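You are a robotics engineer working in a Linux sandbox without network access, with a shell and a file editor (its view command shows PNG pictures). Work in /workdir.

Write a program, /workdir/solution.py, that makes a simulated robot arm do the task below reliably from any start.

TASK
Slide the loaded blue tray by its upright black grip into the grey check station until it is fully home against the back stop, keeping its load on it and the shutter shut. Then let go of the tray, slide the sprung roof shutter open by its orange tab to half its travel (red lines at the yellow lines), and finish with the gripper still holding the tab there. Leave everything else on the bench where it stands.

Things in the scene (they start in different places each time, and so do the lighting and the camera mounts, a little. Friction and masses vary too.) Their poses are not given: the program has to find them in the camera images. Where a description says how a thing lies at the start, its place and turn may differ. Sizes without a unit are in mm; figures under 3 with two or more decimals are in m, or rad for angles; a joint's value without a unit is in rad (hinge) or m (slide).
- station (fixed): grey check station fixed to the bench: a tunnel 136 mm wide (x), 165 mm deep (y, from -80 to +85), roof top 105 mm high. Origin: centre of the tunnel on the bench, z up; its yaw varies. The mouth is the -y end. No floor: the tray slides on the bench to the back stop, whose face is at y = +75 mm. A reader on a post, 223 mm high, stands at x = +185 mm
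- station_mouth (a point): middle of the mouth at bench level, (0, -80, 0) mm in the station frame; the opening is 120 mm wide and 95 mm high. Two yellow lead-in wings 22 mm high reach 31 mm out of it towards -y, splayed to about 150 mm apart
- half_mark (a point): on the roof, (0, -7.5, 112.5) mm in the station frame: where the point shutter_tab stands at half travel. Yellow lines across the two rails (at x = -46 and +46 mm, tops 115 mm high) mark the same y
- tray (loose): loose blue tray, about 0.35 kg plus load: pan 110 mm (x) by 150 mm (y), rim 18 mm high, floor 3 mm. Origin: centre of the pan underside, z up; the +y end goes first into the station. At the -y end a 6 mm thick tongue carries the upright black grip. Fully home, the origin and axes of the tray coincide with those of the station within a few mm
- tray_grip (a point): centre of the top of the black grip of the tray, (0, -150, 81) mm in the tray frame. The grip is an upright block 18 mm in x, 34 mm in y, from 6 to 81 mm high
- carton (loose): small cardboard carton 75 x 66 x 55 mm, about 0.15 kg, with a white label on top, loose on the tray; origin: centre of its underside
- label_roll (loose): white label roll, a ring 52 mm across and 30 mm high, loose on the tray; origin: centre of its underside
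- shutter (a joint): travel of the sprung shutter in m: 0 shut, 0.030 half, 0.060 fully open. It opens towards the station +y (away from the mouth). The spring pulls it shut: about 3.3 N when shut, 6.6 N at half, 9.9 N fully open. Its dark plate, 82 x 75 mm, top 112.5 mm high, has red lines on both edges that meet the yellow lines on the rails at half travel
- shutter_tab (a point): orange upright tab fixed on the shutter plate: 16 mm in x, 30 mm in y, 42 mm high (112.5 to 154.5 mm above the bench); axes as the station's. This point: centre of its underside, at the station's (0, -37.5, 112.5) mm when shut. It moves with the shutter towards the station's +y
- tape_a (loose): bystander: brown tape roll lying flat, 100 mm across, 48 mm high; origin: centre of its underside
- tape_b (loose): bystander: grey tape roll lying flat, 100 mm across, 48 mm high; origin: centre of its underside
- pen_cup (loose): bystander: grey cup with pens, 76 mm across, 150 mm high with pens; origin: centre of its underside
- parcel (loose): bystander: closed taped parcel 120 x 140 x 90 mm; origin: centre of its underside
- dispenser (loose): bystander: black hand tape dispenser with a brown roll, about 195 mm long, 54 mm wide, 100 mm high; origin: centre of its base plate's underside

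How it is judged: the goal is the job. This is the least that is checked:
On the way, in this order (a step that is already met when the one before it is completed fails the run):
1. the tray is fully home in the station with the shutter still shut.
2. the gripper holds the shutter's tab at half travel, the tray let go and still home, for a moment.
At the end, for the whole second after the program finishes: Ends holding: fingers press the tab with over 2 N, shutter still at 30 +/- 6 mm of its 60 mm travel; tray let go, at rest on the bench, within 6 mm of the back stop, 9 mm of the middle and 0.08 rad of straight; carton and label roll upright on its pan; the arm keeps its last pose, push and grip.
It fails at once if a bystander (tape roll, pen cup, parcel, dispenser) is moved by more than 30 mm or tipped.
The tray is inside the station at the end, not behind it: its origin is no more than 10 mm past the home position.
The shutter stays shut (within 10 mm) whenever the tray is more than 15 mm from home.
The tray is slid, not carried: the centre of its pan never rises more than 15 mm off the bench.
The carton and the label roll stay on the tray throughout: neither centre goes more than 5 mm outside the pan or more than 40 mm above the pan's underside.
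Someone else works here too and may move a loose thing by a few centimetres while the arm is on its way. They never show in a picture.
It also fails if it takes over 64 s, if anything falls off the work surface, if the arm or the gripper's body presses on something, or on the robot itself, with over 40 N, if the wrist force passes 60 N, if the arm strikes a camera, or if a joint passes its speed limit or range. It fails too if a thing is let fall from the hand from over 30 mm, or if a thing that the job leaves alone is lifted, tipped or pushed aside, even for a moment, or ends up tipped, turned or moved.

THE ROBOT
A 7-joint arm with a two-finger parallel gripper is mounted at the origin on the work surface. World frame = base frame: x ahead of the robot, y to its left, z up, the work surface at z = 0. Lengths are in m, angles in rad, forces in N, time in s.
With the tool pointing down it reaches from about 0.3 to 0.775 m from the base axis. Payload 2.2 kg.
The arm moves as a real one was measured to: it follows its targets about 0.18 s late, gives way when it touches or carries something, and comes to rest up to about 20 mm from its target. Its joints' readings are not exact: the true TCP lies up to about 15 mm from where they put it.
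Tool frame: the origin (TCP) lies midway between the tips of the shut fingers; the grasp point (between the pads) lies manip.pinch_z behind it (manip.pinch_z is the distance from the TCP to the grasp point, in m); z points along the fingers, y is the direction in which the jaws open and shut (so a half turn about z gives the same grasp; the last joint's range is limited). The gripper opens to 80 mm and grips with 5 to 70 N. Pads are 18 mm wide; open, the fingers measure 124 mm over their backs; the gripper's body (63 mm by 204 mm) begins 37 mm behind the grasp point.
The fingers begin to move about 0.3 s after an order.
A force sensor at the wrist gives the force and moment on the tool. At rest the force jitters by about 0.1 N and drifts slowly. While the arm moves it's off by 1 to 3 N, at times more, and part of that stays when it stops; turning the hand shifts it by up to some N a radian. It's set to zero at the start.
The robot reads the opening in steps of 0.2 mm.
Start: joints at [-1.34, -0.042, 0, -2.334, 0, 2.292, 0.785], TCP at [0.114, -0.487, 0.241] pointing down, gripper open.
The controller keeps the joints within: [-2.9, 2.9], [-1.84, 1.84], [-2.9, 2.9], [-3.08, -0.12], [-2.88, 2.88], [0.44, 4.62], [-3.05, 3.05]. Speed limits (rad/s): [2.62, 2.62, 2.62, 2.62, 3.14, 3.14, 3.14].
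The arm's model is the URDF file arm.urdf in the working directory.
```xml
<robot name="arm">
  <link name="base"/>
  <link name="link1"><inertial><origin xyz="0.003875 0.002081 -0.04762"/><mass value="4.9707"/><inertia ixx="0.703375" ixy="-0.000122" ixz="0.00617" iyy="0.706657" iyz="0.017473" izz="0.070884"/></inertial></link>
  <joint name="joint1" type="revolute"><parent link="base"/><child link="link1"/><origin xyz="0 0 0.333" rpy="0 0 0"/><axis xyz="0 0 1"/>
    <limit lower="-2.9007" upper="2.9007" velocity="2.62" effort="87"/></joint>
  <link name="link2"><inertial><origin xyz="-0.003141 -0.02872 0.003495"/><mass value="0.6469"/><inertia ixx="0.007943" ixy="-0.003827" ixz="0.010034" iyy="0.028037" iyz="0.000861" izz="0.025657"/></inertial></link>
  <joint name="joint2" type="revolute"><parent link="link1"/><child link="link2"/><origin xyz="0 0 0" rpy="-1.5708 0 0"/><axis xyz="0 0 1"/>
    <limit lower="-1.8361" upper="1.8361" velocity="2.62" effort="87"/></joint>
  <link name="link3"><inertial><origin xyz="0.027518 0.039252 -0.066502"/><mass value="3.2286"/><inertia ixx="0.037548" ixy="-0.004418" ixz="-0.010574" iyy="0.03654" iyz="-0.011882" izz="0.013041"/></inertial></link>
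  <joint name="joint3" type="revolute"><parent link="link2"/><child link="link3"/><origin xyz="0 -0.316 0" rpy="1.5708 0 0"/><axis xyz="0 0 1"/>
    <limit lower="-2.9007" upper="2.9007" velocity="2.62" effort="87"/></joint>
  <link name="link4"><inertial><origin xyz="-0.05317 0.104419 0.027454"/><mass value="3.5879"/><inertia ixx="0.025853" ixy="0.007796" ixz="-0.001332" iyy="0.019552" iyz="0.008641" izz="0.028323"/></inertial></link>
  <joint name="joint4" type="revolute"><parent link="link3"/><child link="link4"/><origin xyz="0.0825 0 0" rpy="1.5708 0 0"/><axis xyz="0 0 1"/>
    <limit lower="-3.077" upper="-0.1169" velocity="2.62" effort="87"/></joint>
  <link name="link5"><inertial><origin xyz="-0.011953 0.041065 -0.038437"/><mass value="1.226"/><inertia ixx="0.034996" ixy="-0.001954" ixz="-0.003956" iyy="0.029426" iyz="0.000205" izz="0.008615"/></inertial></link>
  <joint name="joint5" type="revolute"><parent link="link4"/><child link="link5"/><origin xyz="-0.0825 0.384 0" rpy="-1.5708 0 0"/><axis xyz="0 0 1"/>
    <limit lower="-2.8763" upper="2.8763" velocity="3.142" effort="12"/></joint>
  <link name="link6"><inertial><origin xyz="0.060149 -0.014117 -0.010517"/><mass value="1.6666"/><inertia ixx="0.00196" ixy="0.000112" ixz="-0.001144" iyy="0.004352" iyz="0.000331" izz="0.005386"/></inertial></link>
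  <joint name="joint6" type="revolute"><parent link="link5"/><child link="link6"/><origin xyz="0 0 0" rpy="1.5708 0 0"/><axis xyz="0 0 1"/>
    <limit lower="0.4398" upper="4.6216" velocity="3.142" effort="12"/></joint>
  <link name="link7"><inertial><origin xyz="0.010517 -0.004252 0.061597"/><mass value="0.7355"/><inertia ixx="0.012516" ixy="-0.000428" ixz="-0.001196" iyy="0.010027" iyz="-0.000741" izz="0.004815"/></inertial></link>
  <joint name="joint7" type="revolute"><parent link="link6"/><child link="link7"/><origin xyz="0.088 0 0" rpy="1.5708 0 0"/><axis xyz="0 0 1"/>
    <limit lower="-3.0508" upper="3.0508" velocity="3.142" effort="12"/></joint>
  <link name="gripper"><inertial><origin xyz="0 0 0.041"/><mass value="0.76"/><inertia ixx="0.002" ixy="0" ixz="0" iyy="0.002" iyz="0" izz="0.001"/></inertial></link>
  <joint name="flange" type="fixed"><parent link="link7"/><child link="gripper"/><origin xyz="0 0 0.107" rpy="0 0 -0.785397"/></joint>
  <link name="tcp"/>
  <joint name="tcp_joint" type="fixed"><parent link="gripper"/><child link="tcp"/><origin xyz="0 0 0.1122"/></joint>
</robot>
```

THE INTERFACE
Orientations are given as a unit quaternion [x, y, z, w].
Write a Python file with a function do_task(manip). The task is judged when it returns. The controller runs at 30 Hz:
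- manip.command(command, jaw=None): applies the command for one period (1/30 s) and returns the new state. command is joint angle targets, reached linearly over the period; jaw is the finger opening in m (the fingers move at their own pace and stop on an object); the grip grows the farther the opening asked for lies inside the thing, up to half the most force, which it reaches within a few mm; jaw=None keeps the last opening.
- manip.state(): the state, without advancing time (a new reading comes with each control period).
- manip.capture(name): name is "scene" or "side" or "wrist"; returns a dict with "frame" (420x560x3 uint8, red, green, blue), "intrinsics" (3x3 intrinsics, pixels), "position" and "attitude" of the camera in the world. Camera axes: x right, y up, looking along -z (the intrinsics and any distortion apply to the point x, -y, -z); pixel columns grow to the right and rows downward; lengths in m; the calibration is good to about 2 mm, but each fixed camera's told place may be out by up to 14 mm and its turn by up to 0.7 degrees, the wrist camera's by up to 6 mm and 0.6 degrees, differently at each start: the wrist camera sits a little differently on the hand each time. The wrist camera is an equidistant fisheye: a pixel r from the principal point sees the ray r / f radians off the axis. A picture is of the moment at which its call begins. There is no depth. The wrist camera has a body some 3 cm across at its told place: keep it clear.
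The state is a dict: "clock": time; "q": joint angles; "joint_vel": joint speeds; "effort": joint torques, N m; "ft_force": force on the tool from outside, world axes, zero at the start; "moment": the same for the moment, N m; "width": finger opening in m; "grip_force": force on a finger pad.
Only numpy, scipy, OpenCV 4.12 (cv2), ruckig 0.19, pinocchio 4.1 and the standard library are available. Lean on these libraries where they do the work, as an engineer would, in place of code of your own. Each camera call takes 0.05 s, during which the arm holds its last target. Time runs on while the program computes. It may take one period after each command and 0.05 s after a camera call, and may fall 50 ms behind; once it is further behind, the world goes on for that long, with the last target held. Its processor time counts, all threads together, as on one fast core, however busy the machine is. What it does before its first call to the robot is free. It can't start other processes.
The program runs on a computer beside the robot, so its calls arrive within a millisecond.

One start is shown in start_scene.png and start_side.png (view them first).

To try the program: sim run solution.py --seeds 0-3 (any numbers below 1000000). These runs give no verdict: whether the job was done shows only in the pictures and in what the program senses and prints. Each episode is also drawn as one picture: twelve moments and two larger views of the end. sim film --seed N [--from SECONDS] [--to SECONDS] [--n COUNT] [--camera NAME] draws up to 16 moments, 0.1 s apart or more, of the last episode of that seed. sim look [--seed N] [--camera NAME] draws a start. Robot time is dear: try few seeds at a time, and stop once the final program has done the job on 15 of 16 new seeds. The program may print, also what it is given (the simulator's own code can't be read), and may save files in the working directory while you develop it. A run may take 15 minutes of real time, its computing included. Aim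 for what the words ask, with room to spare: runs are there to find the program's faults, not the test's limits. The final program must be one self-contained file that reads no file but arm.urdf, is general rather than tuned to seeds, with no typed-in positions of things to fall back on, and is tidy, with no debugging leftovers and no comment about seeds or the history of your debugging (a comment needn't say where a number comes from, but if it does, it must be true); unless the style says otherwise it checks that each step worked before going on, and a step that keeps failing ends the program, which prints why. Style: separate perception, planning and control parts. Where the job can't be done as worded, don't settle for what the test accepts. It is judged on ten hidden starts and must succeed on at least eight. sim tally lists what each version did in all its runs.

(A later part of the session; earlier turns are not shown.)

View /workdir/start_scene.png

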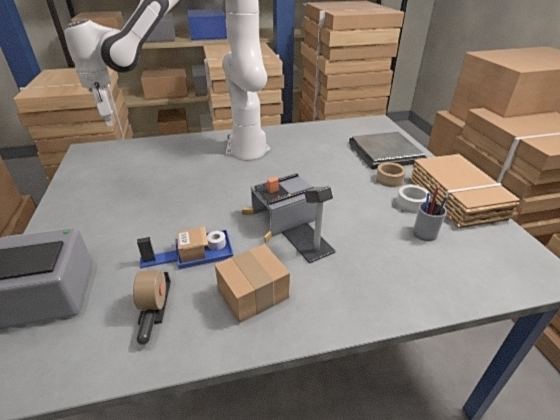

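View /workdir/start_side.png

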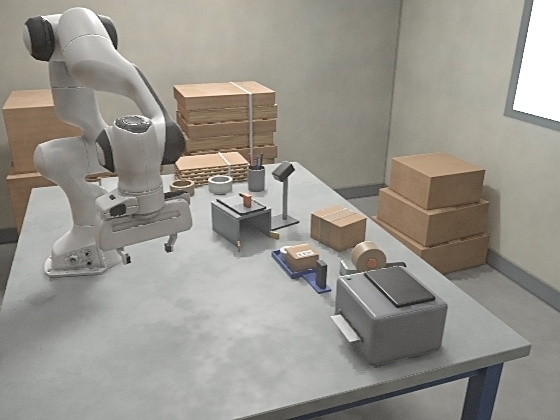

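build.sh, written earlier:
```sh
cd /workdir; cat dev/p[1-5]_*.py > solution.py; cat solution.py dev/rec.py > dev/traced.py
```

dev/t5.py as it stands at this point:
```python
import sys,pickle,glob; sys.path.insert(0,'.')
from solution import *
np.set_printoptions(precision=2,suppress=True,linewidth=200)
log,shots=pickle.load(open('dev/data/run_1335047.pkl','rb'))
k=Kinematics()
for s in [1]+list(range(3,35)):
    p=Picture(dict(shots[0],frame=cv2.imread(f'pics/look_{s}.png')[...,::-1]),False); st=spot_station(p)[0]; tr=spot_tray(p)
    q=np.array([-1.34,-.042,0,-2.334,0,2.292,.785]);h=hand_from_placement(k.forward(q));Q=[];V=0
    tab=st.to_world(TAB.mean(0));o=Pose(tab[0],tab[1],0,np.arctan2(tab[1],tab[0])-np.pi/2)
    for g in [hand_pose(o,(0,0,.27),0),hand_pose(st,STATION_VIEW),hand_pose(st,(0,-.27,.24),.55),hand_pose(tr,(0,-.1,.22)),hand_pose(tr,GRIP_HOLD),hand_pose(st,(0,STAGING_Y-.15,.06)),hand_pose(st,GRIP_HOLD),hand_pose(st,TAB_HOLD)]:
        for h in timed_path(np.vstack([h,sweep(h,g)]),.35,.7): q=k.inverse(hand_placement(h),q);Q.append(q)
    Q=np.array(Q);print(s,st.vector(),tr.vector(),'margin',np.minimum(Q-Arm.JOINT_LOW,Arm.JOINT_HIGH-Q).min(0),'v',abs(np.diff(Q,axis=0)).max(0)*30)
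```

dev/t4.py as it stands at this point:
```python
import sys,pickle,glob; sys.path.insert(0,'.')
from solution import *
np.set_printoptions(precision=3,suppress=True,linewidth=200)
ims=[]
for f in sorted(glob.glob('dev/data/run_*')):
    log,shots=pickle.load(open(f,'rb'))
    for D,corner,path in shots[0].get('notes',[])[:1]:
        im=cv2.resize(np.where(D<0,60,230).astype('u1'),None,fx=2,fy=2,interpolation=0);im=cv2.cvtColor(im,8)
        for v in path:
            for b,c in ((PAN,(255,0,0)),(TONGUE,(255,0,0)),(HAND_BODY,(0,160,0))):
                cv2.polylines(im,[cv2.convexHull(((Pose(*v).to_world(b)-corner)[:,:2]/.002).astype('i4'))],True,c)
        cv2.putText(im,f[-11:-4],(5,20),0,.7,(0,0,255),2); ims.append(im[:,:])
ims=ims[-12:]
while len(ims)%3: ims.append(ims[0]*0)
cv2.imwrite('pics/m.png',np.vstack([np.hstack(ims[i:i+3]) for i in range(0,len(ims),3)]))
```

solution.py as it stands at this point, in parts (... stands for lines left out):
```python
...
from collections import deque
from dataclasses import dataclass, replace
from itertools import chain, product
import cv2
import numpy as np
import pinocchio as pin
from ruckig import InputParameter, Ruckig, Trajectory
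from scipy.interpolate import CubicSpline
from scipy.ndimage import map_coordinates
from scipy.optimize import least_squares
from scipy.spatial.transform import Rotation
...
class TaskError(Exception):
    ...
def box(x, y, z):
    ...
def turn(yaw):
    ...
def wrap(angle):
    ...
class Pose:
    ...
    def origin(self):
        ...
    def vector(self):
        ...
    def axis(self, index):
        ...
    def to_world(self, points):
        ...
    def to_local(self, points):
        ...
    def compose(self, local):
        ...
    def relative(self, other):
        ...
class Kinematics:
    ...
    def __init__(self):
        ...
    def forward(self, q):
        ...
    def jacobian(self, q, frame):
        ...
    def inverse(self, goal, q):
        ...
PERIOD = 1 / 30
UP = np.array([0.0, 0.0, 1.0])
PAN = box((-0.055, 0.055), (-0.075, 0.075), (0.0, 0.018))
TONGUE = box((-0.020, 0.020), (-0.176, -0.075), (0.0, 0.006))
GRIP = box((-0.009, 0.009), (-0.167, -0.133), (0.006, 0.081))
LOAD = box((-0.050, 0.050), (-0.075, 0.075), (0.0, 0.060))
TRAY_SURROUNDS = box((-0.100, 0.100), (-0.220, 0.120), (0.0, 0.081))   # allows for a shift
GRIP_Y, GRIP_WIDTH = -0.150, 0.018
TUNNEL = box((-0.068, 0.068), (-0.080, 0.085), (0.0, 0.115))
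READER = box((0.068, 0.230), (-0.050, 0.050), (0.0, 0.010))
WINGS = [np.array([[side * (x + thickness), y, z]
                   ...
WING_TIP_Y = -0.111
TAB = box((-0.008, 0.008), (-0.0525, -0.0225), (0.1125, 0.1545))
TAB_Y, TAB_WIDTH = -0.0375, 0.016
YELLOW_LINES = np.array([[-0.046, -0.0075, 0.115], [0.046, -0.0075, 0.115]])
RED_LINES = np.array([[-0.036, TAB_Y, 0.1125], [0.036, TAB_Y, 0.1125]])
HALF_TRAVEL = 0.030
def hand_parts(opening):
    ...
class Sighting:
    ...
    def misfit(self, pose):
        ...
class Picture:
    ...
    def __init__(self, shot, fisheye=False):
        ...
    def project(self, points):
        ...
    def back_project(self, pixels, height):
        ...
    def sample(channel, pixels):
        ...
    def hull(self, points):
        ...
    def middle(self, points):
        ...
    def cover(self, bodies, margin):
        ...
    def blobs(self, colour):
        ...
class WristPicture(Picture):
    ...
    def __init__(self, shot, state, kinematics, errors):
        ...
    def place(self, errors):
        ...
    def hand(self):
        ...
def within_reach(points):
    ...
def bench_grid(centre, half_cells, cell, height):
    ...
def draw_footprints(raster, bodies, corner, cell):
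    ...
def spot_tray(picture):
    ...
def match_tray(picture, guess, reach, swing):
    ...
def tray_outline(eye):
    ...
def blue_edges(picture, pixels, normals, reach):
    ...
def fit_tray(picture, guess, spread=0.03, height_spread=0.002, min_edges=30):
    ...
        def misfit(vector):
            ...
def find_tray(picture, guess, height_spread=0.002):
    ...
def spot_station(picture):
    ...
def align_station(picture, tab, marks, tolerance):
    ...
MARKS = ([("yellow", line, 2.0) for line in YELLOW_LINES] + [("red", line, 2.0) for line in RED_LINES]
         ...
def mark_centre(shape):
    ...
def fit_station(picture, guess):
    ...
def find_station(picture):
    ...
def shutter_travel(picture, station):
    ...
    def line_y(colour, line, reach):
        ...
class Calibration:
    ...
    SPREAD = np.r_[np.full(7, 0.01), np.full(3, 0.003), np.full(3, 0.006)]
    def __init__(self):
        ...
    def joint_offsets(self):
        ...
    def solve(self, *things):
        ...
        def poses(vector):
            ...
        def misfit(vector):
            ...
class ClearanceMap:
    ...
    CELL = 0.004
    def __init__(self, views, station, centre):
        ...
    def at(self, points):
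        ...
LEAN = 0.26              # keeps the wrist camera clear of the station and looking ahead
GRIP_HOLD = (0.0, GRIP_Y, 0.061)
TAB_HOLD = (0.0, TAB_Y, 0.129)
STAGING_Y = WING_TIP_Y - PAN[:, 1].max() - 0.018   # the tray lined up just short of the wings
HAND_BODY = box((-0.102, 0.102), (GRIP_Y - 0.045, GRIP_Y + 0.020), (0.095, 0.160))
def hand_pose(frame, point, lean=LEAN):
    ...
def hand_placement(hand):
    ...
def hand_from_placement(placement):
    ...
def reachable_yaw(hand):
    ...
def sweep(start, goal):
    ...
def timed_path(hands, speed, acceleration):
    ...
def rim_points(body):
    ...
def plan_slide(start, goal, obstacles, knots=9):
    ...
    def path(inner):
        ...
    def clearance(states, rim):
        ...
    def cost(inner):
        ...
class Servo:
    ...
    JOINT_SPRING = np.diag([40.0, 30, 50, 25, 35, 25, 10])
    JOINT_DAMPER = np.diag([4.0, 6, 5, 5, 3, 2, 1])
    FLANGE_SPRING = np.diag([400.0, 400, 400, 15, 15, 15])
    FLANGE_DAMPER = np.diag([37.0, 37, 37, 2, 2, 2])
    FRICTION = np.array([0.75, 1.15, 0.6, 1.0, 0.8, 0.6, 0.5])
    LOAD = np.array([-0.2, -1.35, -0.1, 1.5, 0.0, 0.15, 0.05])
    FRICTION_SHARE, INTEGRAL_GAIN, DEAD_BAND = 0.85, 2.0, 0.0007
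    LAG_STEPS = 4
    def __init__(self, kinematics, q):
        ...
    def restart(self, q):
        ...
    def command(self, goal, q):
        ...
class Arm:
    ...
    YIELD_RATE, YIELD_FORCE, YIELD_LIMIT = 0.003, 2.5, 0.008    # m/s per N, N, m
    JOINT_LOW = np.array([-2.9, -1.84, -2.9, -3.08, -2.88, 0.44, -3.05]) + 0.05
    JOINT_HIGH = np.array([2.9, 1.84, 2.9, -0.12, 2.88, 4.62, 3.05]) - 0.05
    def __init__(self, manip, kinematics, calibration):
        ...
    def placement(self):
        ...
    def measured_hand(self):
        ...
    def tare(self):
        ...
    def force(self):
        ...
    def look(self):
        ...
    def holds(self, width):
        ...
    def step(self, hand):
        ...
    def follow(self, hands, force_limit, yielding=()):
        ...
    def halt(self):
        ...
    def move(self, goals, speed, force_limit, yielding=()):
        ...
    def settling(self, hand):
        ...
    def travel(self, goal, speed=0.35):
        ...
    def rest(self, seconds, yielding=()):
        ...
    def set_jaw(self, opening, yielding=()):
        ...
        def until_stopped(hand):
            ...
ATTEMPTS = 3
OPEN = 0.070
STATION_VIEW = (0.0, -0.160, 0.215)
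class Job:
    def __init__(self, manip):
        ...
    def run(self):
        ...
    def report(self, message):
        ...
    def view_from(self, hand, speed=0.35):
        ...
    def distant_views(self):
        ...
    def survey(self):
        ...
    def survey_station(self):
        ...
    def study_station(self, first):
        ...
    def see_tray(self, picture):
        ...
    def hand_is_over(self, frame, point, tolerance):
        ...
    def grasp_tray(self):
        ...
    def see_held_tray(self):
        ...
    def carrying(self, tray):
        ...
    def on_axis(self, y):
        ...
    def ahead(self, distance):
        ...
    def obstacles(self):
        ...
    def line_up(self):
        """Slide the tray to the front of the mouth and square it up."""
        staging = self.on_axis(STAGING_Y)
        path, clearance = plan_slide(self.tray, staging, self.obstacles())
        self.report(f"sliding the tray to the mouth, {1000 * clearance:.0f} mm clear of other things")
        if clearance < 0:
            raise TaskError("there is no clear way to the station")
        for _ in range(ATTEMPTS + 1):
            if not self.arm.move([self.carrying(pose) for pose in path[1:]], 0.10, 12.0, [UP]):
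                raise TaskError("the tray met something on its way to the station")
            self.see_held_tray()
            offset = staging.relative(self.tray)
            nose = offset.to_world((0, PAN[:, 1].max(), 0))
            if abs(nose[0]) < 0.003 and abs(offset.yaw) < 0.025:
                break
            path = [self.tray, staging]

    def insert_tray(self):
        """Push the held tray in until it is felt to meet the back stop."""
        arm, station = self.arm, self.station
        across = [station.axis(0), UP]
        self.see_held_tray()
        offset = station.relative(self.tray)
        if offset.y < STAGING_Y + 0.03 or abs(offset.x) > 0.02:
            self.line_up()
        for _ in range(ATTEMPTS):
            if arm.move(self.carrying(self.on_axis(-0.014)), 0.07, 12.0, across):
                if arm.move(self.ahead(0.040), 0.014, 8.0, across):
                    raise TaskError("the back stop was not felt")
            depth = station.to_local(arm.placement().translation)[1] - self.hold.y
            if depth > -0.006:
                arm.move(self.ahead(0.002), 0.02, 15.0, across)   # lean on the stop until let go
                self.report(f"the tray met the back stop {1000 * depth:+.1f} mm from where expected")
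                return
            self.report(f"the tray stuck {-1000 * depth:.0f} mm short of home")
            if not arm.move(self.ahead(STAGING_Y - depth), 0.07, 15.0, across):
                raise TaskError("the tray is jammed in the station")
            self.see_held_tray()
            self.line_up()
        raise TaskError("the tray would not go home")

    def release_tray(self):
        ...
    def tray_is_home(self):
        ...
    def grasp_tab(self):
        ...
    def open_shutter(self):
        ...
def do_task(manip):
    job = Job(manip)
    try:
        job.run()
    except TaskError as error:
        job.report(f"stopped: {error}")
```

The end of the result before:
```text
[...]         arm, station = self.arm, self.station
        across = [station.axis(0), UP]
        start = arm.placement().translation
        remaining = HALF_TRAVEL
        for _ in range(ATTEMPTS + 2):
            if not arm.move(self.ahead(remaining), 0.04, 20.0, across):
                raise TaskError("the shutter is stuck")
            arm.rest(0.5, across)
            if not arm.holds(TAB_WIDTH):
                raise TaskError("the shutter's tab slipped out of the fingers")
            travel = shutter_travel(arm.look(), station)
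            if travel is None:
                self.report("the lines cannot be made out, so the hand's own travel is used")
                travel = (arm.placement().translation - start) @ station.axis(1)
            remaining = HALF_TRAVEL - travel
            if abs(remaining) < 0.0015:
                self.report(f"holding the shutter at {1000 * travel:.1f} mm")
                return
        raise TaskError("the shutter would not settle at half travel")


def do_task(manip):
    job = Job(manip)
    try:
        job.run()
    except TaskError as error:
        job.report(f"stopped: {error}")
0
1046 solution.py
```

```bash
cd /workdir; python3 - <<'E'
t=open('dev/p5_task.py').read()
t=t.replace('''                break
            path = [self.tray, staging]
''','''                return
            path = [self.tray, staging]
        raise TaskError("the tray would not line up with the mouth")
''').replace("or abs(offset.x) > 0.02:","or abs(offset.x) > 0.01 or abs(offset.yaw) > 0.1:")
t=t.replace('''mm short of home")
''','''mm short of home")
            arm.rest(0.4)
''')
open('dev/p5_task.py','w').write(t)
r=open('dev/rec.py').read()
f=r.replace("    try: job.run()","""    n = dict(line=0)
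    lu = job.line_up
    def line():
        lu(); n['line'] += 1
        if n['line'] == 1:
            job.hold = replace(job.hold, x=job.hold.x + 0.03)
            job.arm.move(job.carrying(job.on_axis(STAGING_Y)), 0.1, 12)
    job.line_up = line
    try: job.run()""")
open('dev/fault_tail.py','w').write(f)
E
sh dev/build.sh; cat solution.py dev/fault_tail.py > dev/fault.py; sim run dev/fault.py --seeds 16; sed -n '/^# Perception/,/^# Planning/p' solution.py
```

```text
seed 16: ran (18.17 s, 0.17 s of it while the program computed)
  peaks (forces smoothed over 0.04 s; joint_speed as a share of its limit): {'wrist_N': 1.12, 'joint_speed': 0.74}
  printed:
     16.7 s: stopped: the tray was not found
       cal [ -0.    3.8   4.5 -10.8  17.1 -13.2  -0.2   0.3  -2.8   0.    3.6   0.7   0.2] 3
       dev/data/run_1353617.pkl
seed 16 drawn, picture: /workdir/pics/film_13_16.png
1 run
# Perception
# ======================================================================================

@dataclass(frozen=True)
class Sighting:
    """A thing's pose, and the evidence: its points were seen at these pixels.

    Each pixel is measured only along its normal, which is scaled by the pixel's weight.
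    """
    picture: "Picture"
    pose: Pose
    points: np.ndarray
    pixels: np.ndarray
    normals: np.ndarray

    def misfit(self, pose):
        return np.sum((self.picture.project(pose.to_world(self.points)) - self.pixels)
                      * self.normals, axis=1)


class Picture:
    """One camera frame, with its projection and white-balanced colour channels."""

    def __init__(self, shot, fisheye=False):
        self.fisheye = fisheye
        intrinsics = np.asarray(shot["intrinsics"])
        self.focal, self.centre = np.diag(intrinsics)[:2], intrinsics[:2, 2]
        self.position = np.asarray(shot["position"], float)
        self.rotation = Rotation.from_quat(shot["attitude"]).as_matrix() * [1, -1, -1]

        rgb = cv2.GaussianBlur(shot["frame"].astype(np.float32), (0, 0), 0.7)
        sample = rgb[::6, ::6].reshape(-1, 3)
        top = sample.max(axis=1)
        grey = sample[(np.ptp(sample, axis=1) < 0.2 * top) & (top > 40) & (top < 245)]
        rgb /= np.median(grey / grey.mean(axis=1, keepdims=True), axis=0)
        red, green, blue = cv2.split(rgb)
        total = red + green + blue + 30
        self.shade = (total - 30) / np.median(grey.sum(axis=1))   # the bench is near 1
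        self.blueness = blue - red
        self.warmth = (red - blue) / total                        # blue < 0 < cardboard
        self.redness = (red - 2 * green + blue) / total           # yellow < 0 < orange

    def project(self, points):
        local = (np.asarray(points) - self.position) @ self.rotation
        if self.fisheye:
            radius = np.maximum(np.hypot(local[..., 0], local[..., 1]), 1e-9)
            scale = np.arctan2(radius, local[..., 2]) / radius
        else:
            scale = 1 / np.maximum(local[..., 2], 1e-3)
        return local[..., :2] * scale[..., None] * self.focal + self.centre

    def back_project(self, pixels, height):
        """Where the rays of the pixels cross the level plane at the given height."""
        flat = (np.reshape(pixels, (-1, 2)) - self.centre) / self.focal
        if self.fisheye:
            angle = np.linalg.norm(flat, axis=1, keepdims=True)
            rays = np.hstack([flat * np.sinc(angle / np.pi), np.cos(angle)])
        else:
            rays = np.hstack([flat, np.ones((len(flat), 1))])
        rays = rays @ self.rotation.T
        return self.position + rays * (height - self.position[2]) / np.minimum(rays[:, 2:], -1e-3)

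    @staticmethod
    def sample(channel, pixels):
        """The channel's values at the pixels; NaN outside the frame."""
        return map_coordinates(channel, [pixels[..., 1], pixels[..., 0]], order=1, cval=np.nan)

    def hull(self, points):
        return cv2.convexHull(self.project(points).astype(np.float32))

    def middle(self, points):
        """The pixel at the middle of a point's or a convex body's image."""
        if np.ndim(points) == 1:
            return self.project(points)
        moments = cv2.moments(self.hull(points))
        return np.array([moments["m10"], moments["m01"]]) / moments["m00"]

    def cover(self, bodies, margin):
        """Mask of the pixels that the convex bodies cover, grown by a margin in pixels."""
        mask = np.zeros(self.shade.shape, np.uint8)
        for body in bodies:
            cv2.fillConvexPoly(mask, np.round(self.hull(body)).astype(np.int32), 1)
        return cv2.dilate(mask, np.ones((2 * margin + 1,) * 2, np.uint8)).astype(np.float32)

    def blobs(self, colour):
        """Centres and areas of the patches of one colour."""
        warmth, redness = self.warmth, self.redness
        mask = {"orange": (redness > 0.032) & (warmth > 0.12) & (redness < 0.7 * warmth),
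                "red": (redness > 0.038) & (warmth > 0.02) & (redness > 0.7 * warmth),
                "yellow": (redness < -0.01) & (warmth > 0.05)}[colour]
        _, _, stats, centres = cv2.connectedComponentsWithStats(mask.astype(np.uint8))
        areas = stats[1:, cv2.CC_STAT_AREA]
        return centres[1:][areas >= 8], areas[areas >= 8]


class WristPicture(Picture):
    """A fisheye frame whose pose follows from the joint readings and the robot's errors."""

    def __init__(self, shot, state, kinematics, errors):
        super().__init__(shot, fisheye=True)
        self.q, self.opening, self.kinematics = np.array(state["q"]), state["width"], kinematics
        self.mount = kinematics.forward(self.q).actInv(pin.SE3(self.rotation, self.position))
        self.place(errors)

    def place(self, errors):
        """errors: the offsets of the seven joints, then the shift and turn of the mount."""
        self.tool = self.kinematics.forward(self.q + errors[:7])
        camera = self.tool * self.mount * pin.SE3(pin.exp3(errors[10:]), errors[7:10])
        self.position, self.rotation = camera.translation.copy(), camera.rotation.copy()

    def hand(self):
        """The parts of the hand that block the view, in the world."""
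        return [part @ self.tool.rotation.T + self.tool.translation for part in hand_parts(self.opening)]


def within_reach(points):
    """Whether points lie in the work area ahead of the robot."""
    radius = np.hypot(points[..., 0], points[..., 1])
    return (radius > 0.25) & (radius < 0.85) & (points[..., 0] > 0)


def bench_grid(centre, half_cells, cell, height):
    """World points of a square level grid; columns run along x and rows along y."""
    steps = np.arange(-half_cells, half_cells + 1) * cell
    x, y = np.meshgrid(centre[0] + steps, centre[1] + steps)
    return np.dstack([x, y, np.full_like(x, height)])


def draw_footprints(raster, bodies, corner, cell):
    for body in bodies:
        outline = np.round((body[:, :2] - corner[:2]) / cell).astype(np.int32)
        cv2.fillConvexPoly(raster, cv2.convexHull(outline), 1)
    return raster


# ---- the tray ----

def spot_tray(picture):
    """Rough tray pose from a distant view: look about the largest blue patch in reach."""
    grid = bench_grid((0, 0), 170, 0.005, 0.01)
    blue = (picture.sample(picture.warmth, picture.project(grid)) < -0.05) & within_reach(grid)
    density = cv2.GaussianBlur(blue.astype(np.float32), (0, 0), 8)
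    if density.max() < 0.05:
        return None
    centre = grid.reshape(-1, 3)[density.argmax()]
    return match_tray(picture, Pose(centre[0], centre[1], 0.0, 0.0), 0.12, np.pi)


def match_tray(picture, guess, reach, swing):
    """The pose near a guess whose footprint covers the most blue and the least bare bench."""
    cell, half = 0.003, 60
    grid = bench_grid(guess.origin, half + int(reach / cell), cell, guess.z + 0.01)
    pixels = picture.project(grid)
    warmth, shade = picture.sample(picture.warmth, pixels), picture.sample(picture.shade, pixels)
    evidence = (warmth < -0.05).astype(np.float32)
    evidence[(np.abs(warmth) < 0.025) & (shade > 0.6) & (shade < 1.3)] = -0.3
    best_score, best = 0.0, None
    for yaw in guess.yaw + np.arange(-swing, swing, 0.05):
        template = draw_footprints(np.zeros((2 * half + 1,) * 2, np.float32),
                                   [PAN @ turn(yaw).T, TONGUE @ turn(yaw).T],
                                   np.full(2, -half * cell), cell)
        _, score, _, (col, row) = cv2.minMaxLoc(cv2.matchTemplate(evidence, template, cv2.TM_CCORR))
        if score > best_score:
            best_score, best = score, Pose(*grid[row + half, col + half, :2], guess.z, yaw)
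    return best


def tray_outline(eye):
    """Points on the tray's silhouette, and their outward normals, for an eye in its frame."""
    points, normals = [], []
    for body, axis, sign in product((PAN, TONGUE), (0, 1), (-1, 1)):
        if body is TONGUE and (axis, sign) == (1, 1):
            continue
        low, high = body.min(axis=0), body.max(axis=0)
        along = np.arange(low[1 - axis] + 0.003, high[1 - axis] - 0.0025, 0.002 if axis else 0.003)
        if body is PAN and (axis, sign) == (1, -1):
            along = along[np.abs(along) > TONGUE[:, 0].max() + 0.004]
        face = high[axis] if sign > 0 else low[axis]
        side = np.zeros((len(along), 3))
        side[:, axis], side[:, 1 - axis] = face, along
        side[:, 2] = low[2] if sign * (eye[axis] - face) > 0 else high[2]
        points.append(side)
        normals.append(np.tile(sign * np.eye(3)[axis], (len(along), 1)))
    return np.vstack(points), np.vstack(normals)


def blue_edges(picture, pixels, normals, reach):
    """Along each normal, the offset of the outermost step from blue to grey (NaN if none)."""
    step, flank = 0.5, 6
    offsets = np.arange(-reach - flank * step, reach + (flank + 1) * step, step)
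    lines = pixels[:, None] + offsets[:, None] * normals[:, None]
    blueness, warmth = picture.sample(picture.blueness, lines), picture.sample(picture.warmth, lines)
    fall = -np.gradient(blueness, axis=1)
    before, here, after = (fall[:, flank + k:len(offsets) - flank + k] for k in (-1, 0, 1))
    inside, outside = np.s_[:, :-2 * flank], np.s_[:, 2 * flank:]
    edge = ((here > 1.0) & (here >= before) & (here > after) & (warmth[inside] < -0.04)
            & (blueness[outside] < 0.45 * blueness[inside]) & (warmth[outside] < 0.04))
    at = np.arange(len(pixels)), edge.shape[1] - 1 - edge[:, ::-1].argmax(axis=1)
    bend = np.minimum(before[at] - 2 * here[at] + after[at], -1e-6)
    found = offsets[flank + at[1]] + 0.5 * step * (before[at] - after[at]) / bend
    return np.where(edge.any(axis=1), found, np.nan)


def fit_tray(picture, guess, spread=0.03, height_spread=0.002, min_edges=30):
    """Sighting of the tray by the edges of its silhouette; None if they do not bear it out."""
    pose = guess
    for reach in (16, 8, 4, 3):
        points, outward = tray_outline(pose.to_local(picture.position))
        pixels = picture.project(pose.to_world(points))
        along = picture.project(pose.to_world(points + 0.001 * np.cross(outward, UP))) - pixels
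        normals = along[:, ::-1] * [1, -1] / np.linalg.norm(along, axis=1, keepdims=True)
        offsets = blue_edges(picture, pixels, normals, reach)
        hidden = picture.cover([pose.to_world(GRIP)] + picture.hand(), 2)
        seen = np.isfinite(offsets) & (picture.sample(hidden, pixels) == 0)
        if seen.sum() < min_edges:
            return None
        edges = pixels + offsets[:, None] * normals
        sighting = Sighting(picture, pose, points[seen], edges[seen], 0.5 * normals[seen])

        def misfit(vector):
            prior = (vector - guess.vector()) / [spread, spread, height_spread, 0.3]
            return np.r_[sighting.misfit(Pose(*vector)), prior]

        pose = Pose(*least_squares(misfit, pose.vector(), loss="soft_l1", f_scale=reach / 10,
                                   x_scale=[1, 1, 1, 10], max_nfev=15).x)
    if np.sum(np.abs(sighting.misfit(pose)) < 0.75) < min_edges:
        return None
    return replace(sighting, pose=pose)


def find_tray(picture, guess, height_spread=0.002):
    """The tray in a wrist picture, even if it has been shifted from the guess."""
    rough = match_tray(picture, guess, 0.08, 0.6)
    return rough and fit_tray(picture, rough, height_spread=height_spread)


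# ---- the station ----

def spot_station(picture):
    """Rough station poses from a distant view, best first: a tab with wings below it."""
    centres, areas = picture.blobs("orange")
    yellow = picture.blobs("yellow")[0]
    ranked = []
    for tab, area in zip(picture.back_project(centres, TAB[:, 2].mean()), areas):
        if not within_reach(tab):
            continue
        expected_area = cv2.contourArea(picture.hull(TAB - TAB.mean(axis=0) + tab))
        score, pose = align_station(picture, tab, [(wing.mean(axis=0), yellow) for wing in WINGS], 5)
        ranked.append((score + min(area / expected_area, 1.0), pose))
    return [pose for _, pose in sorted(ranked, key=lambda entry: -entry[0])]


def align_station(picture, tab, marks, tolerance):
    """Turn the station about its tab until its marks (point, candidate pixels) fit best."""
    poses = [Pose(*(tab - turn(yaw) @ TAB.mean(axis=0)), yaw)
             for yaw in np.arange(-np.pi, np.pi, 0.04)]
    scores = np.zeros(len(poses))
    for point, found in marks:
        if len(found):
            expected = picture.project([pose.to_world(point) for pose in poses])
            gaps = np.linalg.norm(expected[:, None] - found, axis=2).min(axis=1)
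            scores += np.exp(-0.5 * (gaps / tolerance) ** 2)
    return scores.max(), poses[scores.argmax()]


# The station's coloured marks: colour, a point or a body, and the weight of its pixel.
MARKS = ([("yellow", line, 2.0) for line in YELLOW_LINES] + [("red", line, 2.0) for line in RED_LINES]
         + [("yellow", wing, 0.4) for wing in WINGS] + [("orange", TAB, 0.3)])


def mark_centre(shape):
    return np.reshape(shape, (-1, 3)).mean(axis=0)


def fit_station(picture, guess):
    """Sighting of the shut station by its coloured marks; None if too few of them fit."""
    found = {colour: picture.blobs(colour)[0] for colour in ("yellow", "red", "orange")}
    pose = guess
    for gate in (25, 8):
        rows = []
        for colour, shape, weight in MARKS:
            expected = picture.middle(pose.to_world(shape))
            gaps = found[colour] - expected
            distances = np.linalg.norm(gaps, axis=1)
            if len(gaps) and distances.min() < gate:
                pixel = picture.project(pose.to_world(mark_centre(shape))) + gaps[distances.argmin()]
                rows += [(mark_centre(shape), pixel, weight * normal) for normal in np.eye(2)]
        if len(rows) < 2 * 4:
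            return None
        sighting = Sighting(picture, pose, *map(np.array, zip(*rows)))
        pose = Pose(*least_squares(lambda vector: sighting.misfit(Pose(*vector)), pose.vector(),
                                   loss="soft_l1", x_scale=[1, 1, 1, 10], max_nfev=20).x)
    return replace(sighting, pose=pose)


def find_station(picture):
    """Sighting of the shut station in a wrist picture, without a guess; None if not there."""
    centres, areas = picture.blobs("orange")
    marks = [(mark_centre(shape), picture.blobs(colour)[0]) for colour, shape, _ in MARKS[:-1]]
    tabs = picture.back_project(centres[np.argsort(-areas)[:4]], TAB[:, 2].mean())
    guesses = [align_station(picture, tab, marks, 10) for tab in tabs]
    if not guesses:
        return None
    return fit_station(picture, max(guesses, key=lambda guess: guess[0])[1])


def shutter_travel(picture, station):
    """The shutter's travel, from how far the red lines are from the yellow; None if unseen."""
    def line_y(colour, line, reach):
        spots = station.to_local(picture.back_project(picture.blobs(colour)[0], station.z + line[2]))
        gaps = np.abs(spots - [line[0], YELLOW_LINES[0, 1], line[2]])
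        spots = spots[(gaps[:, 0] < 0.009) & (gaps[:, 1] < reach)]
        return np.median(spots[:, 1]) if len(spots) else None

    pairs = [(line_y("red", red, 0.04), line_y("yellow", yellow, 0.01))
             for red, yellow in zip(RED_LINES, YELLOW_LINES)]
    gaps = [red - yellow for red, yellow in pairs if red is not None and yellow is not None]
    return HALF_TRAVEL + np.mean(gaps) if gaps else None


# ---- the robot's own errors ----

class Calibration:
    """Offsets of the joint readings and of the wrist camera's mount, found from sightings."""
    SPREAD = np.r_[np.full(7, 0.01), np.full(3, 0.003), np.full(3, 0.006)]

    def __init__(self):
        self.errors = np.zeros(13)    # seven joints, the mount's shift, the mount's turn

    @property
    def joint_offsets(self):
        return self.errors[:7]

    def solve(self, *things):
        """Adjust the errors to lists of sightings, one list per thing; returns their poses."""
        def poses(vector):
            return [Pose(x, y, 0.0, yaw) for x, y, yaw in vector[13:].reshape(-1, 3)]

        def misfit(vector):
            parts = [vector[:13] / self.SPREAD]
            for pose, sightings in zip(poses(vector), things):
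                for sighting in sightings:
                    sighting.picture.place(vector[:13])
                    gaps = sighting.misfit(pose)
                    parts.append(gaps / (1 + gaps ** 2 / 4) ** 0.25)   # outliers count for less
            return np.concatenate(parts)

        start = np.concatenate([self.errors] + [thing[-1].pose.vector()[[0, 1, 3]] for thing in things])
        solution = least_squares(misfit, start, x_scale=0.01, max_nfev=20).x
        self.errors = solution[:13]
        for sighting in chain(*things):
            sighting.picture.place(self.errors)
        return poses(solution)


# ---- everything else ----

class ClearanceMap:
    """Distance over the bench to the nearest obstacle.

    A cell is taken if some picture shows something brown or black there and none shows
    bare bench. The station is drawn in from its known shape.
    """
    CELL = 0.004

    def __init__(self, views, station, centre):
        """views: (wrist picture, world bodies that hide the bench in it) pairs."""
        grid = bench_grid(centre, 130, self.CELL, station.z)
        self.corner = grid[0, 0]
        taken, bare = np.zeros((2,) + grid.shape[:2], bool)
        for picture, bodies in views:
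            pixels = picture.project(grid)
            hidden = picture.cover(bodies + picture.hand(), 6)
            visible = picture.sample(hidden, pixels) == 0
            thing = ((picture.sample(picture.warmth, pixels) > 0.05)
                     | (picture.sample(picture.shade, pixels) < 0.35))
            taken |= visible & thing
            bare |= visible & ~thing
        raster = cv2.morphologyEx((taken & ~bare).astype(np.uint8), cv2.MORPH_OPEN, np.ones((3, 3)))
        draw_footprints(raster, [station.to_world(body) for body in (TUNNEL, READER, *WINGS)],
                        self.corner, self.CELL)
        outside, inside = (cv2.distanceTransform(mask, cv2.DIST_L2, cv2.DIST_MASK_PRECISE)
                           for mask in (1 - raster, raster))
        self.distance = (outside - inside).astype(float) * self.CELL

    def at(self, points):
        cells = (points[..., :2] - self.corner[:2]) / self.CELL
        return map_coordinates(self.distance, [cells[..., 1], cells[..., 0]], order=1, mode="nearest")


# ======================================================================================
# Planning
```

```bash
cd /workdir; cat > dev/t8.py <<'E'
import sys,pickle,glob; sys.path.insert(0,'.')
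from solution import *
np.set_printoptions(precision=3,suppress=True,linewidth=200)
log,shots=pickle.load(open('dev/data/run_1353617.pkl','rb'));ims=[];k=Kinematics()
for c in shots[:1]+shots[3:8]:
    p=Picture(c) if c['name']!='wrist' else WristPicture(c,dict(q=c['q'],width=.07),k,c['err'])
    v=c['frame'][...,::-1].copy(); v[p.warmth<-.05]=(255,255,0)
    if c['name']!='wrist':
        r=spot_tray(p); print(c['name'],c['t'],r.vector())
        for b in (PAN,TONGUE): cv2.polylines(v,[p.hull(r.to_world(b)).astype('i4')],True,(0,0,255))
    ims.append(v)
cv2.imwrite('pics/m.png',np.vstack([np.hstack(ims[i:i+3]) for i in range(0,len(ims),3)]))
E
python3 dev/t8.py
```

View /workdir/pics/m.png

```text
scene 0.0 [ 0.521 -0.152  0.     0.558]
scene 7.0667 [ 0.155  0.646  0.    -1.942]
side 11.55 [ 0.174  0.628  0.    -2.942]
```

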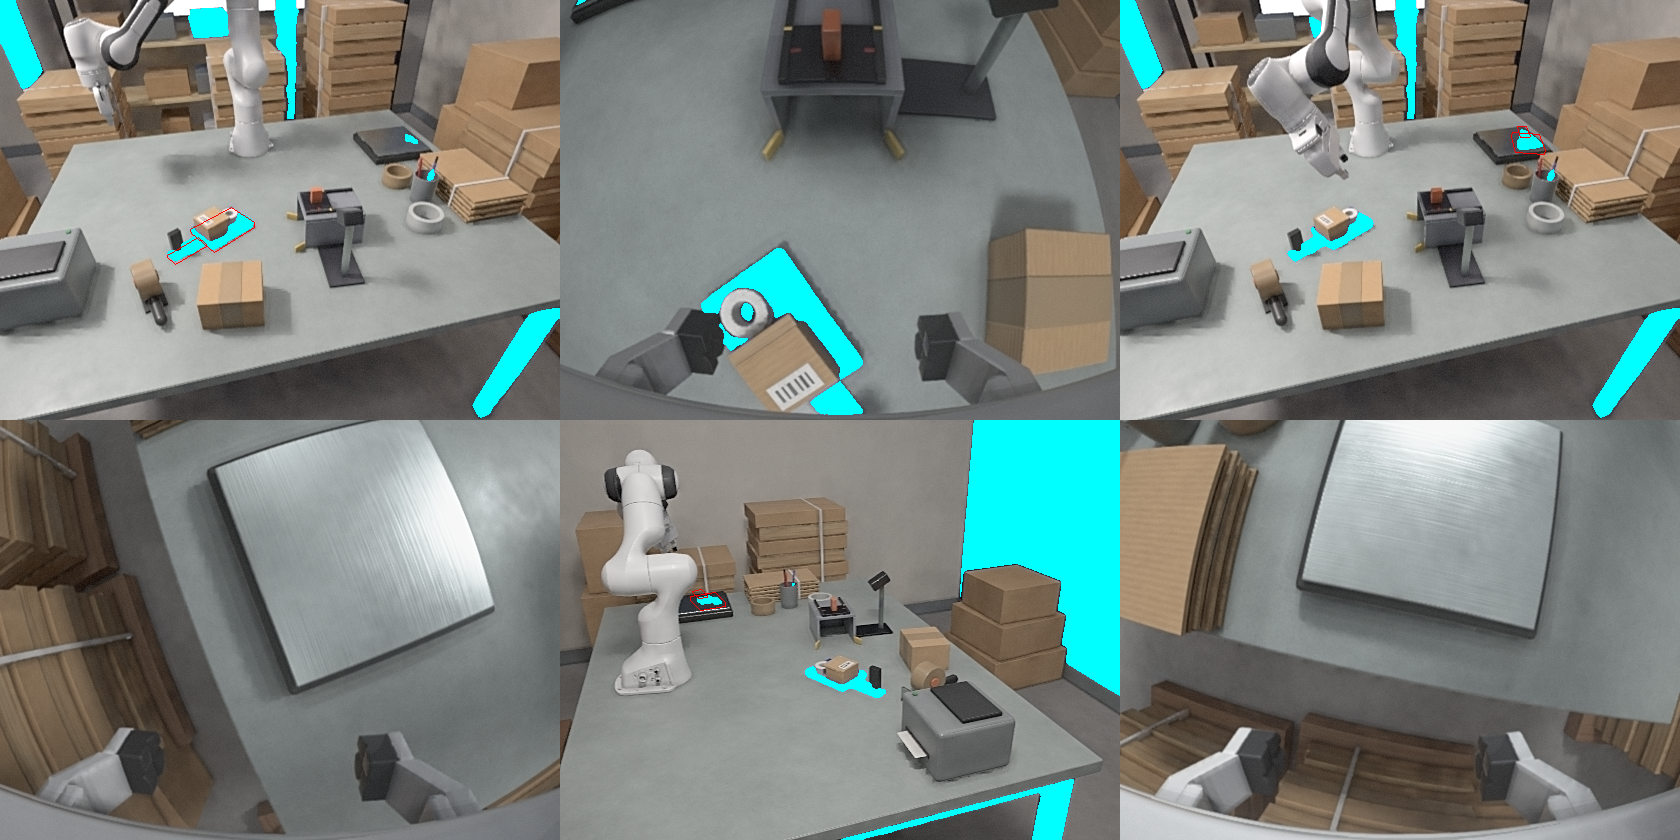

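```bash
cd /workdir; python3 - <<'E'
p=open('dev/p2_perc.py').read()
a=p.index("def spot_tray"); b=p.index("def match_tray")
p=p[:a]+'''def spot_tray(picture, station):
    """Rough tray pose from a distant view: the bluest patch on the mouth's side of the station."""
    grid = bench_grid((0, 0), 170, 0.005, 0.01)
    blue = np.clip((-0.03 - picture.sample(picture.warmth, picture.project(grid))) / 0.12, 0, 1)
    plausible = within_reach(grid) & (station.to_local(grid)[..., 1] < TUNNEL[:, 1].min())
    density = cv2.GaussianBlur(np.nan_to_num(blue) * plausible, (0, 0), 10)
    if density.max() < 0.02:
        return None
    centre = grid.reshape(-1, 3)[density.argmax()]
    return match_tray(picture, Pose(centre[0], centre[1], 0.0, station.yaw), 0.12, np.pi / 2)


'''+p[b:]
open('dev/p2_perc.py','w').write(p)
t=open('dev/p5_task.py').read().replace("spot_tray(picture)","spot_tray(picture, self.station)")
open('dev/p5_task.py','w').write(t)
E
sh dev/build.sh; cat solution.py dev/fault_tail.py > dev/fault.py
for s in $(seq 35 82); do sim look --seed $s; done | tail -1
cat > dev/t9.py <<'E'
import sys,pickle,glob; sys.path.insert(0,'.')
from solution import *
np.set_printoptions(precision=2,suppress=True,linewidth=200)
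log,shots=pickle.load(open('dev/data/run_1353617.pkl','rb'));ims=[]
for c in shots:
    if c['name']!='wrist': print(c['name'],spot_tray(Picture(c),Pose(*shots[-1]['station'])).vector())
for s in range(35,83):
    f=cv2.imread(f'pics/look_{s}.png');p=Picture(dict(shots[0],frame=f[...,::-1])); st=spot_station(p)[0]; tr=spot_tray(p,st)
    for b in (tr.to_world(PAN),tr.to_world(TONGUE),st.to_world(TAB),*[st.to_world(w) for w in WINGS]): cv2.polylines(f,[p.hull(b).astype('i4')],True,(0,255,0))
    ims.append(f[140:310,90:410])
cv2.imwrite('pics/m.png',np.vstack([np.hstack(ims[i:i+6]) for i in range(0,len(ims),6)]))
for f in glob.glob('dev/data/run_*'):
    shots=pickle.load(open(f,'rb'))[1];st=Pose(*shots[-1]['station'])
    print(f,[ (c['name'],spot_tray(Picture(c),st).vector()) for c in shots if c['name']!='wrist' and c['t']<12],[c['tray'] for c in shots if c['tray'] is not None][:1])
E
python3 dev/t9.py
```

View /workdir/pics/m.png

```text
picture: /workdir/pics/look_82.png
scene [ 0.53 -0.15  0.    0.48]
scene [ 0.53 -0.15  0.    0.48]
side [ 0.49 -0.19  0.    0.58]
scene [ 0.53 -0.15  0.    0.48]
side [ 0.49 -0.19  0.    0.58]
Traceback (most recent call last):
  File "/workdir/dev/t9.py", line 9, in <module>
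    for b in (tr.to_world(PAN),tr.to_world(TONGUE),st.to_world(TAB),*[st.to_world(w) for w in WINGS]): cv2.polylines(f,[p.hull(b).astype('i4')],True,(0,255,0))
              ^^^^^^^^^^^
AttributeError: 'NoneType' object has no attribute 'to_world'
```

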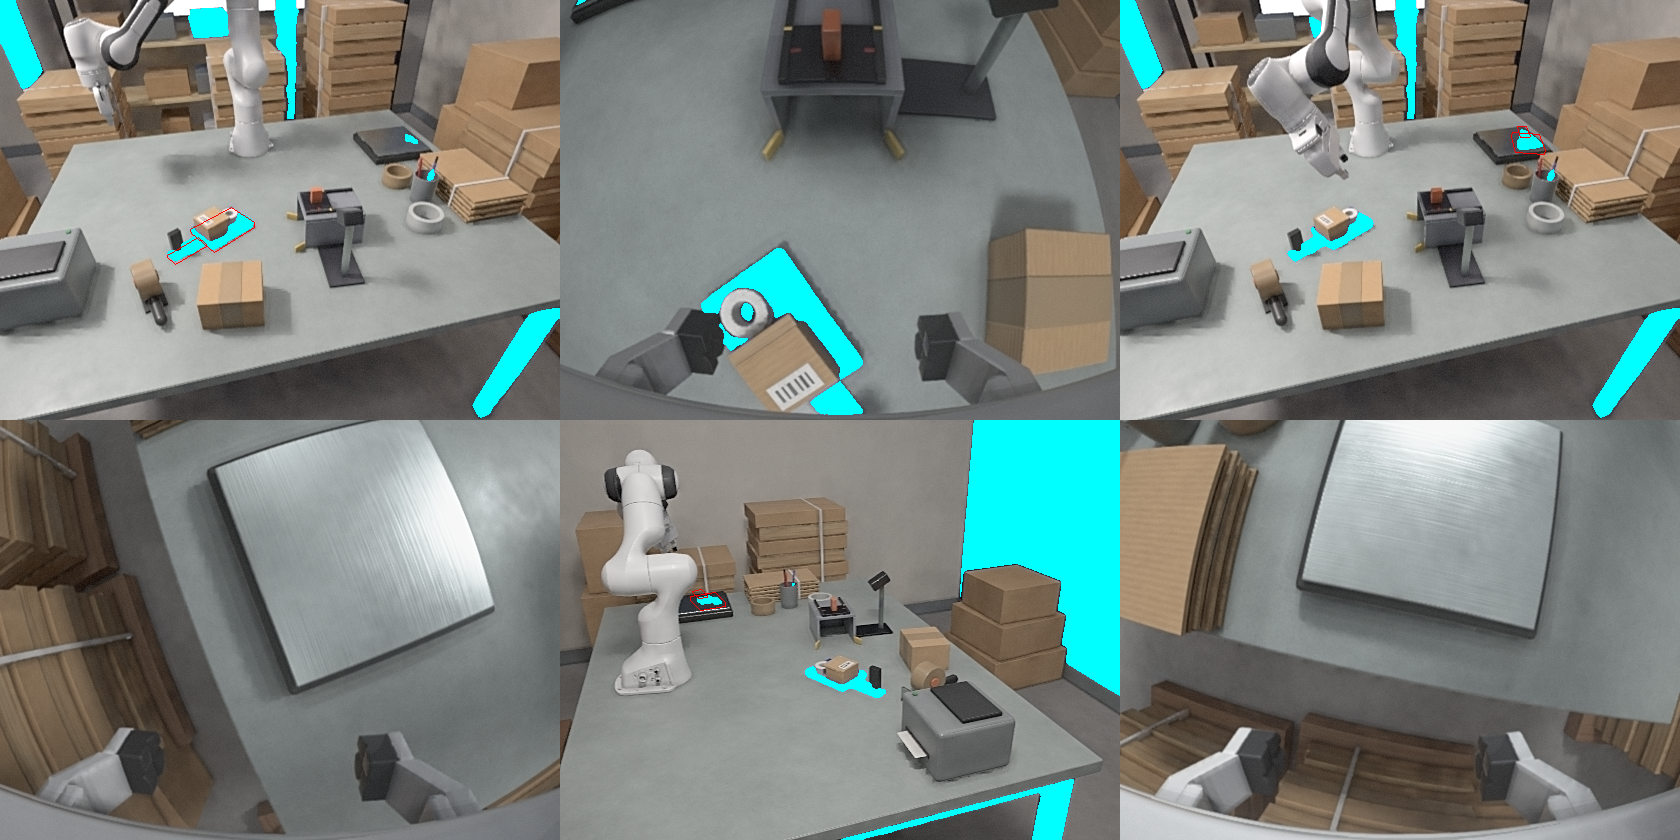

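```bash
cd /workdir; sed -i 's/; tr=spot_tray(p,st)/; tr=spot_tray(p,replace(st,yaw=0.))\n    if tr is None or abs(st.yaw)>.6: print(s,[x.vector() for x in spot_station(p)],tr); tr=tr or st/' dev/t9.py; python3 dev/t9.py
```

View /workdir/pics/m.png

```text
scene [ 0.53 -0.15  0.    0.48]
scene [ 0.53 -0.15  0.    0.48]
side [ 0.49 -0.19  0.    0.58]
scene [ 0.53 -0.15  0.    0.48]
side [ 0.49 -0.19  0.    0.58]
75 [array([ 0.2 , -0.75,  0.  , -0.9 ]), array([0.6 , 0.11, 0.  , 0.1 ]), array([0.11, 0.69, 0.  , 0.38]), array([ 0.73,  0.48,  0.  , -0.58])] None
dev/data/run_1337197.pkl [('scene', array([ 0.48, -0.19,  0.  ,  0.48])), ('scene', array([ 0.47, -0.18,  0.  ,  0.48]))] [array([ 0.5 , -0.21,  0.  ,  0.63])]
dev/data/run_1353617.pkl [('scene', array([ 0.53, -0.15,  0.  ,  0.48])), ('scene', array([ 0.53, -0.15,  0.  ,  0.48])), ('side', array([ 0.49, -0.19,  0.  ,  0.58]))] []
dev/data/run_1326947.pkl [('scene', array([ 0.48, -0.04,  0.  ,  0.12])), ('scene', array([ 0.48, -0.04,  0.  ,  0.12]))] [array([ 0.49, -0.05,  0.  ,  0.14])]
dev/data/run_1333583.pkl [('scene', array([ 0.58, -0.3 ,  0.  , -0.31])), ('scene', array([ 0.58, -0.3 ,  0.  , -0.31]))] [array([ 0.58, -0.3 ,  0.  , -0.37])]
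dev/data/run_1340046.pkl [('scene', array([ 0.52, -0.11,  0.  ,  0.26])), ('scene', array([ 0.52, -0.11,  0.  ,  0.26]))] [array([ 0.49, -0.14,  0.  ,  0.22])]
dev/data/run_1335047.pkl [('scene', array([ 0.59, -0.09,  0.  ,  0.31])), ('scene', array([ 0.58, -0.09,  0.  ,  0.41]))] [array([ 0.6 , -0.11,  0.  ,  0.33])]
dev/data/run_1337413.pkl [('scene', array([ 0.49, -0.22,  0.  , -0.16])), ('scene', array([ 0.49, -0.22,  0.  , -0.16]))] [array([ 0.47, -0.23,  0.  , -0.2 ])]
dev/data/run_1348379.pkl [('scene', array([ 0.62, -0.04,  0.  ,  0.12])), ('scene', array([ 0.62, -0.04,  0.  ,  0.12]))] [array([ 0.6 , -0.05,  0.  ,  0.06])]
dev/data/run_1326330.pkl [('scene', array([ 0.46, -0.14,  0.  ,  0.1 ])), ('scene', array([ 0.46, -0.14,  0.  ,  0.1 ]))] [array([ 0.45, -0.15,  0.  ,  0.05])]
dev/data/run_1337096.pkl [('scene', array([ 0.42, -0.13,  0.  , -0.21])), ('scene', array([ 0.42, -0.13,  0.  , -0.21]))] [array([ 0.41, -0.12,  0.  , -0.23])]
```

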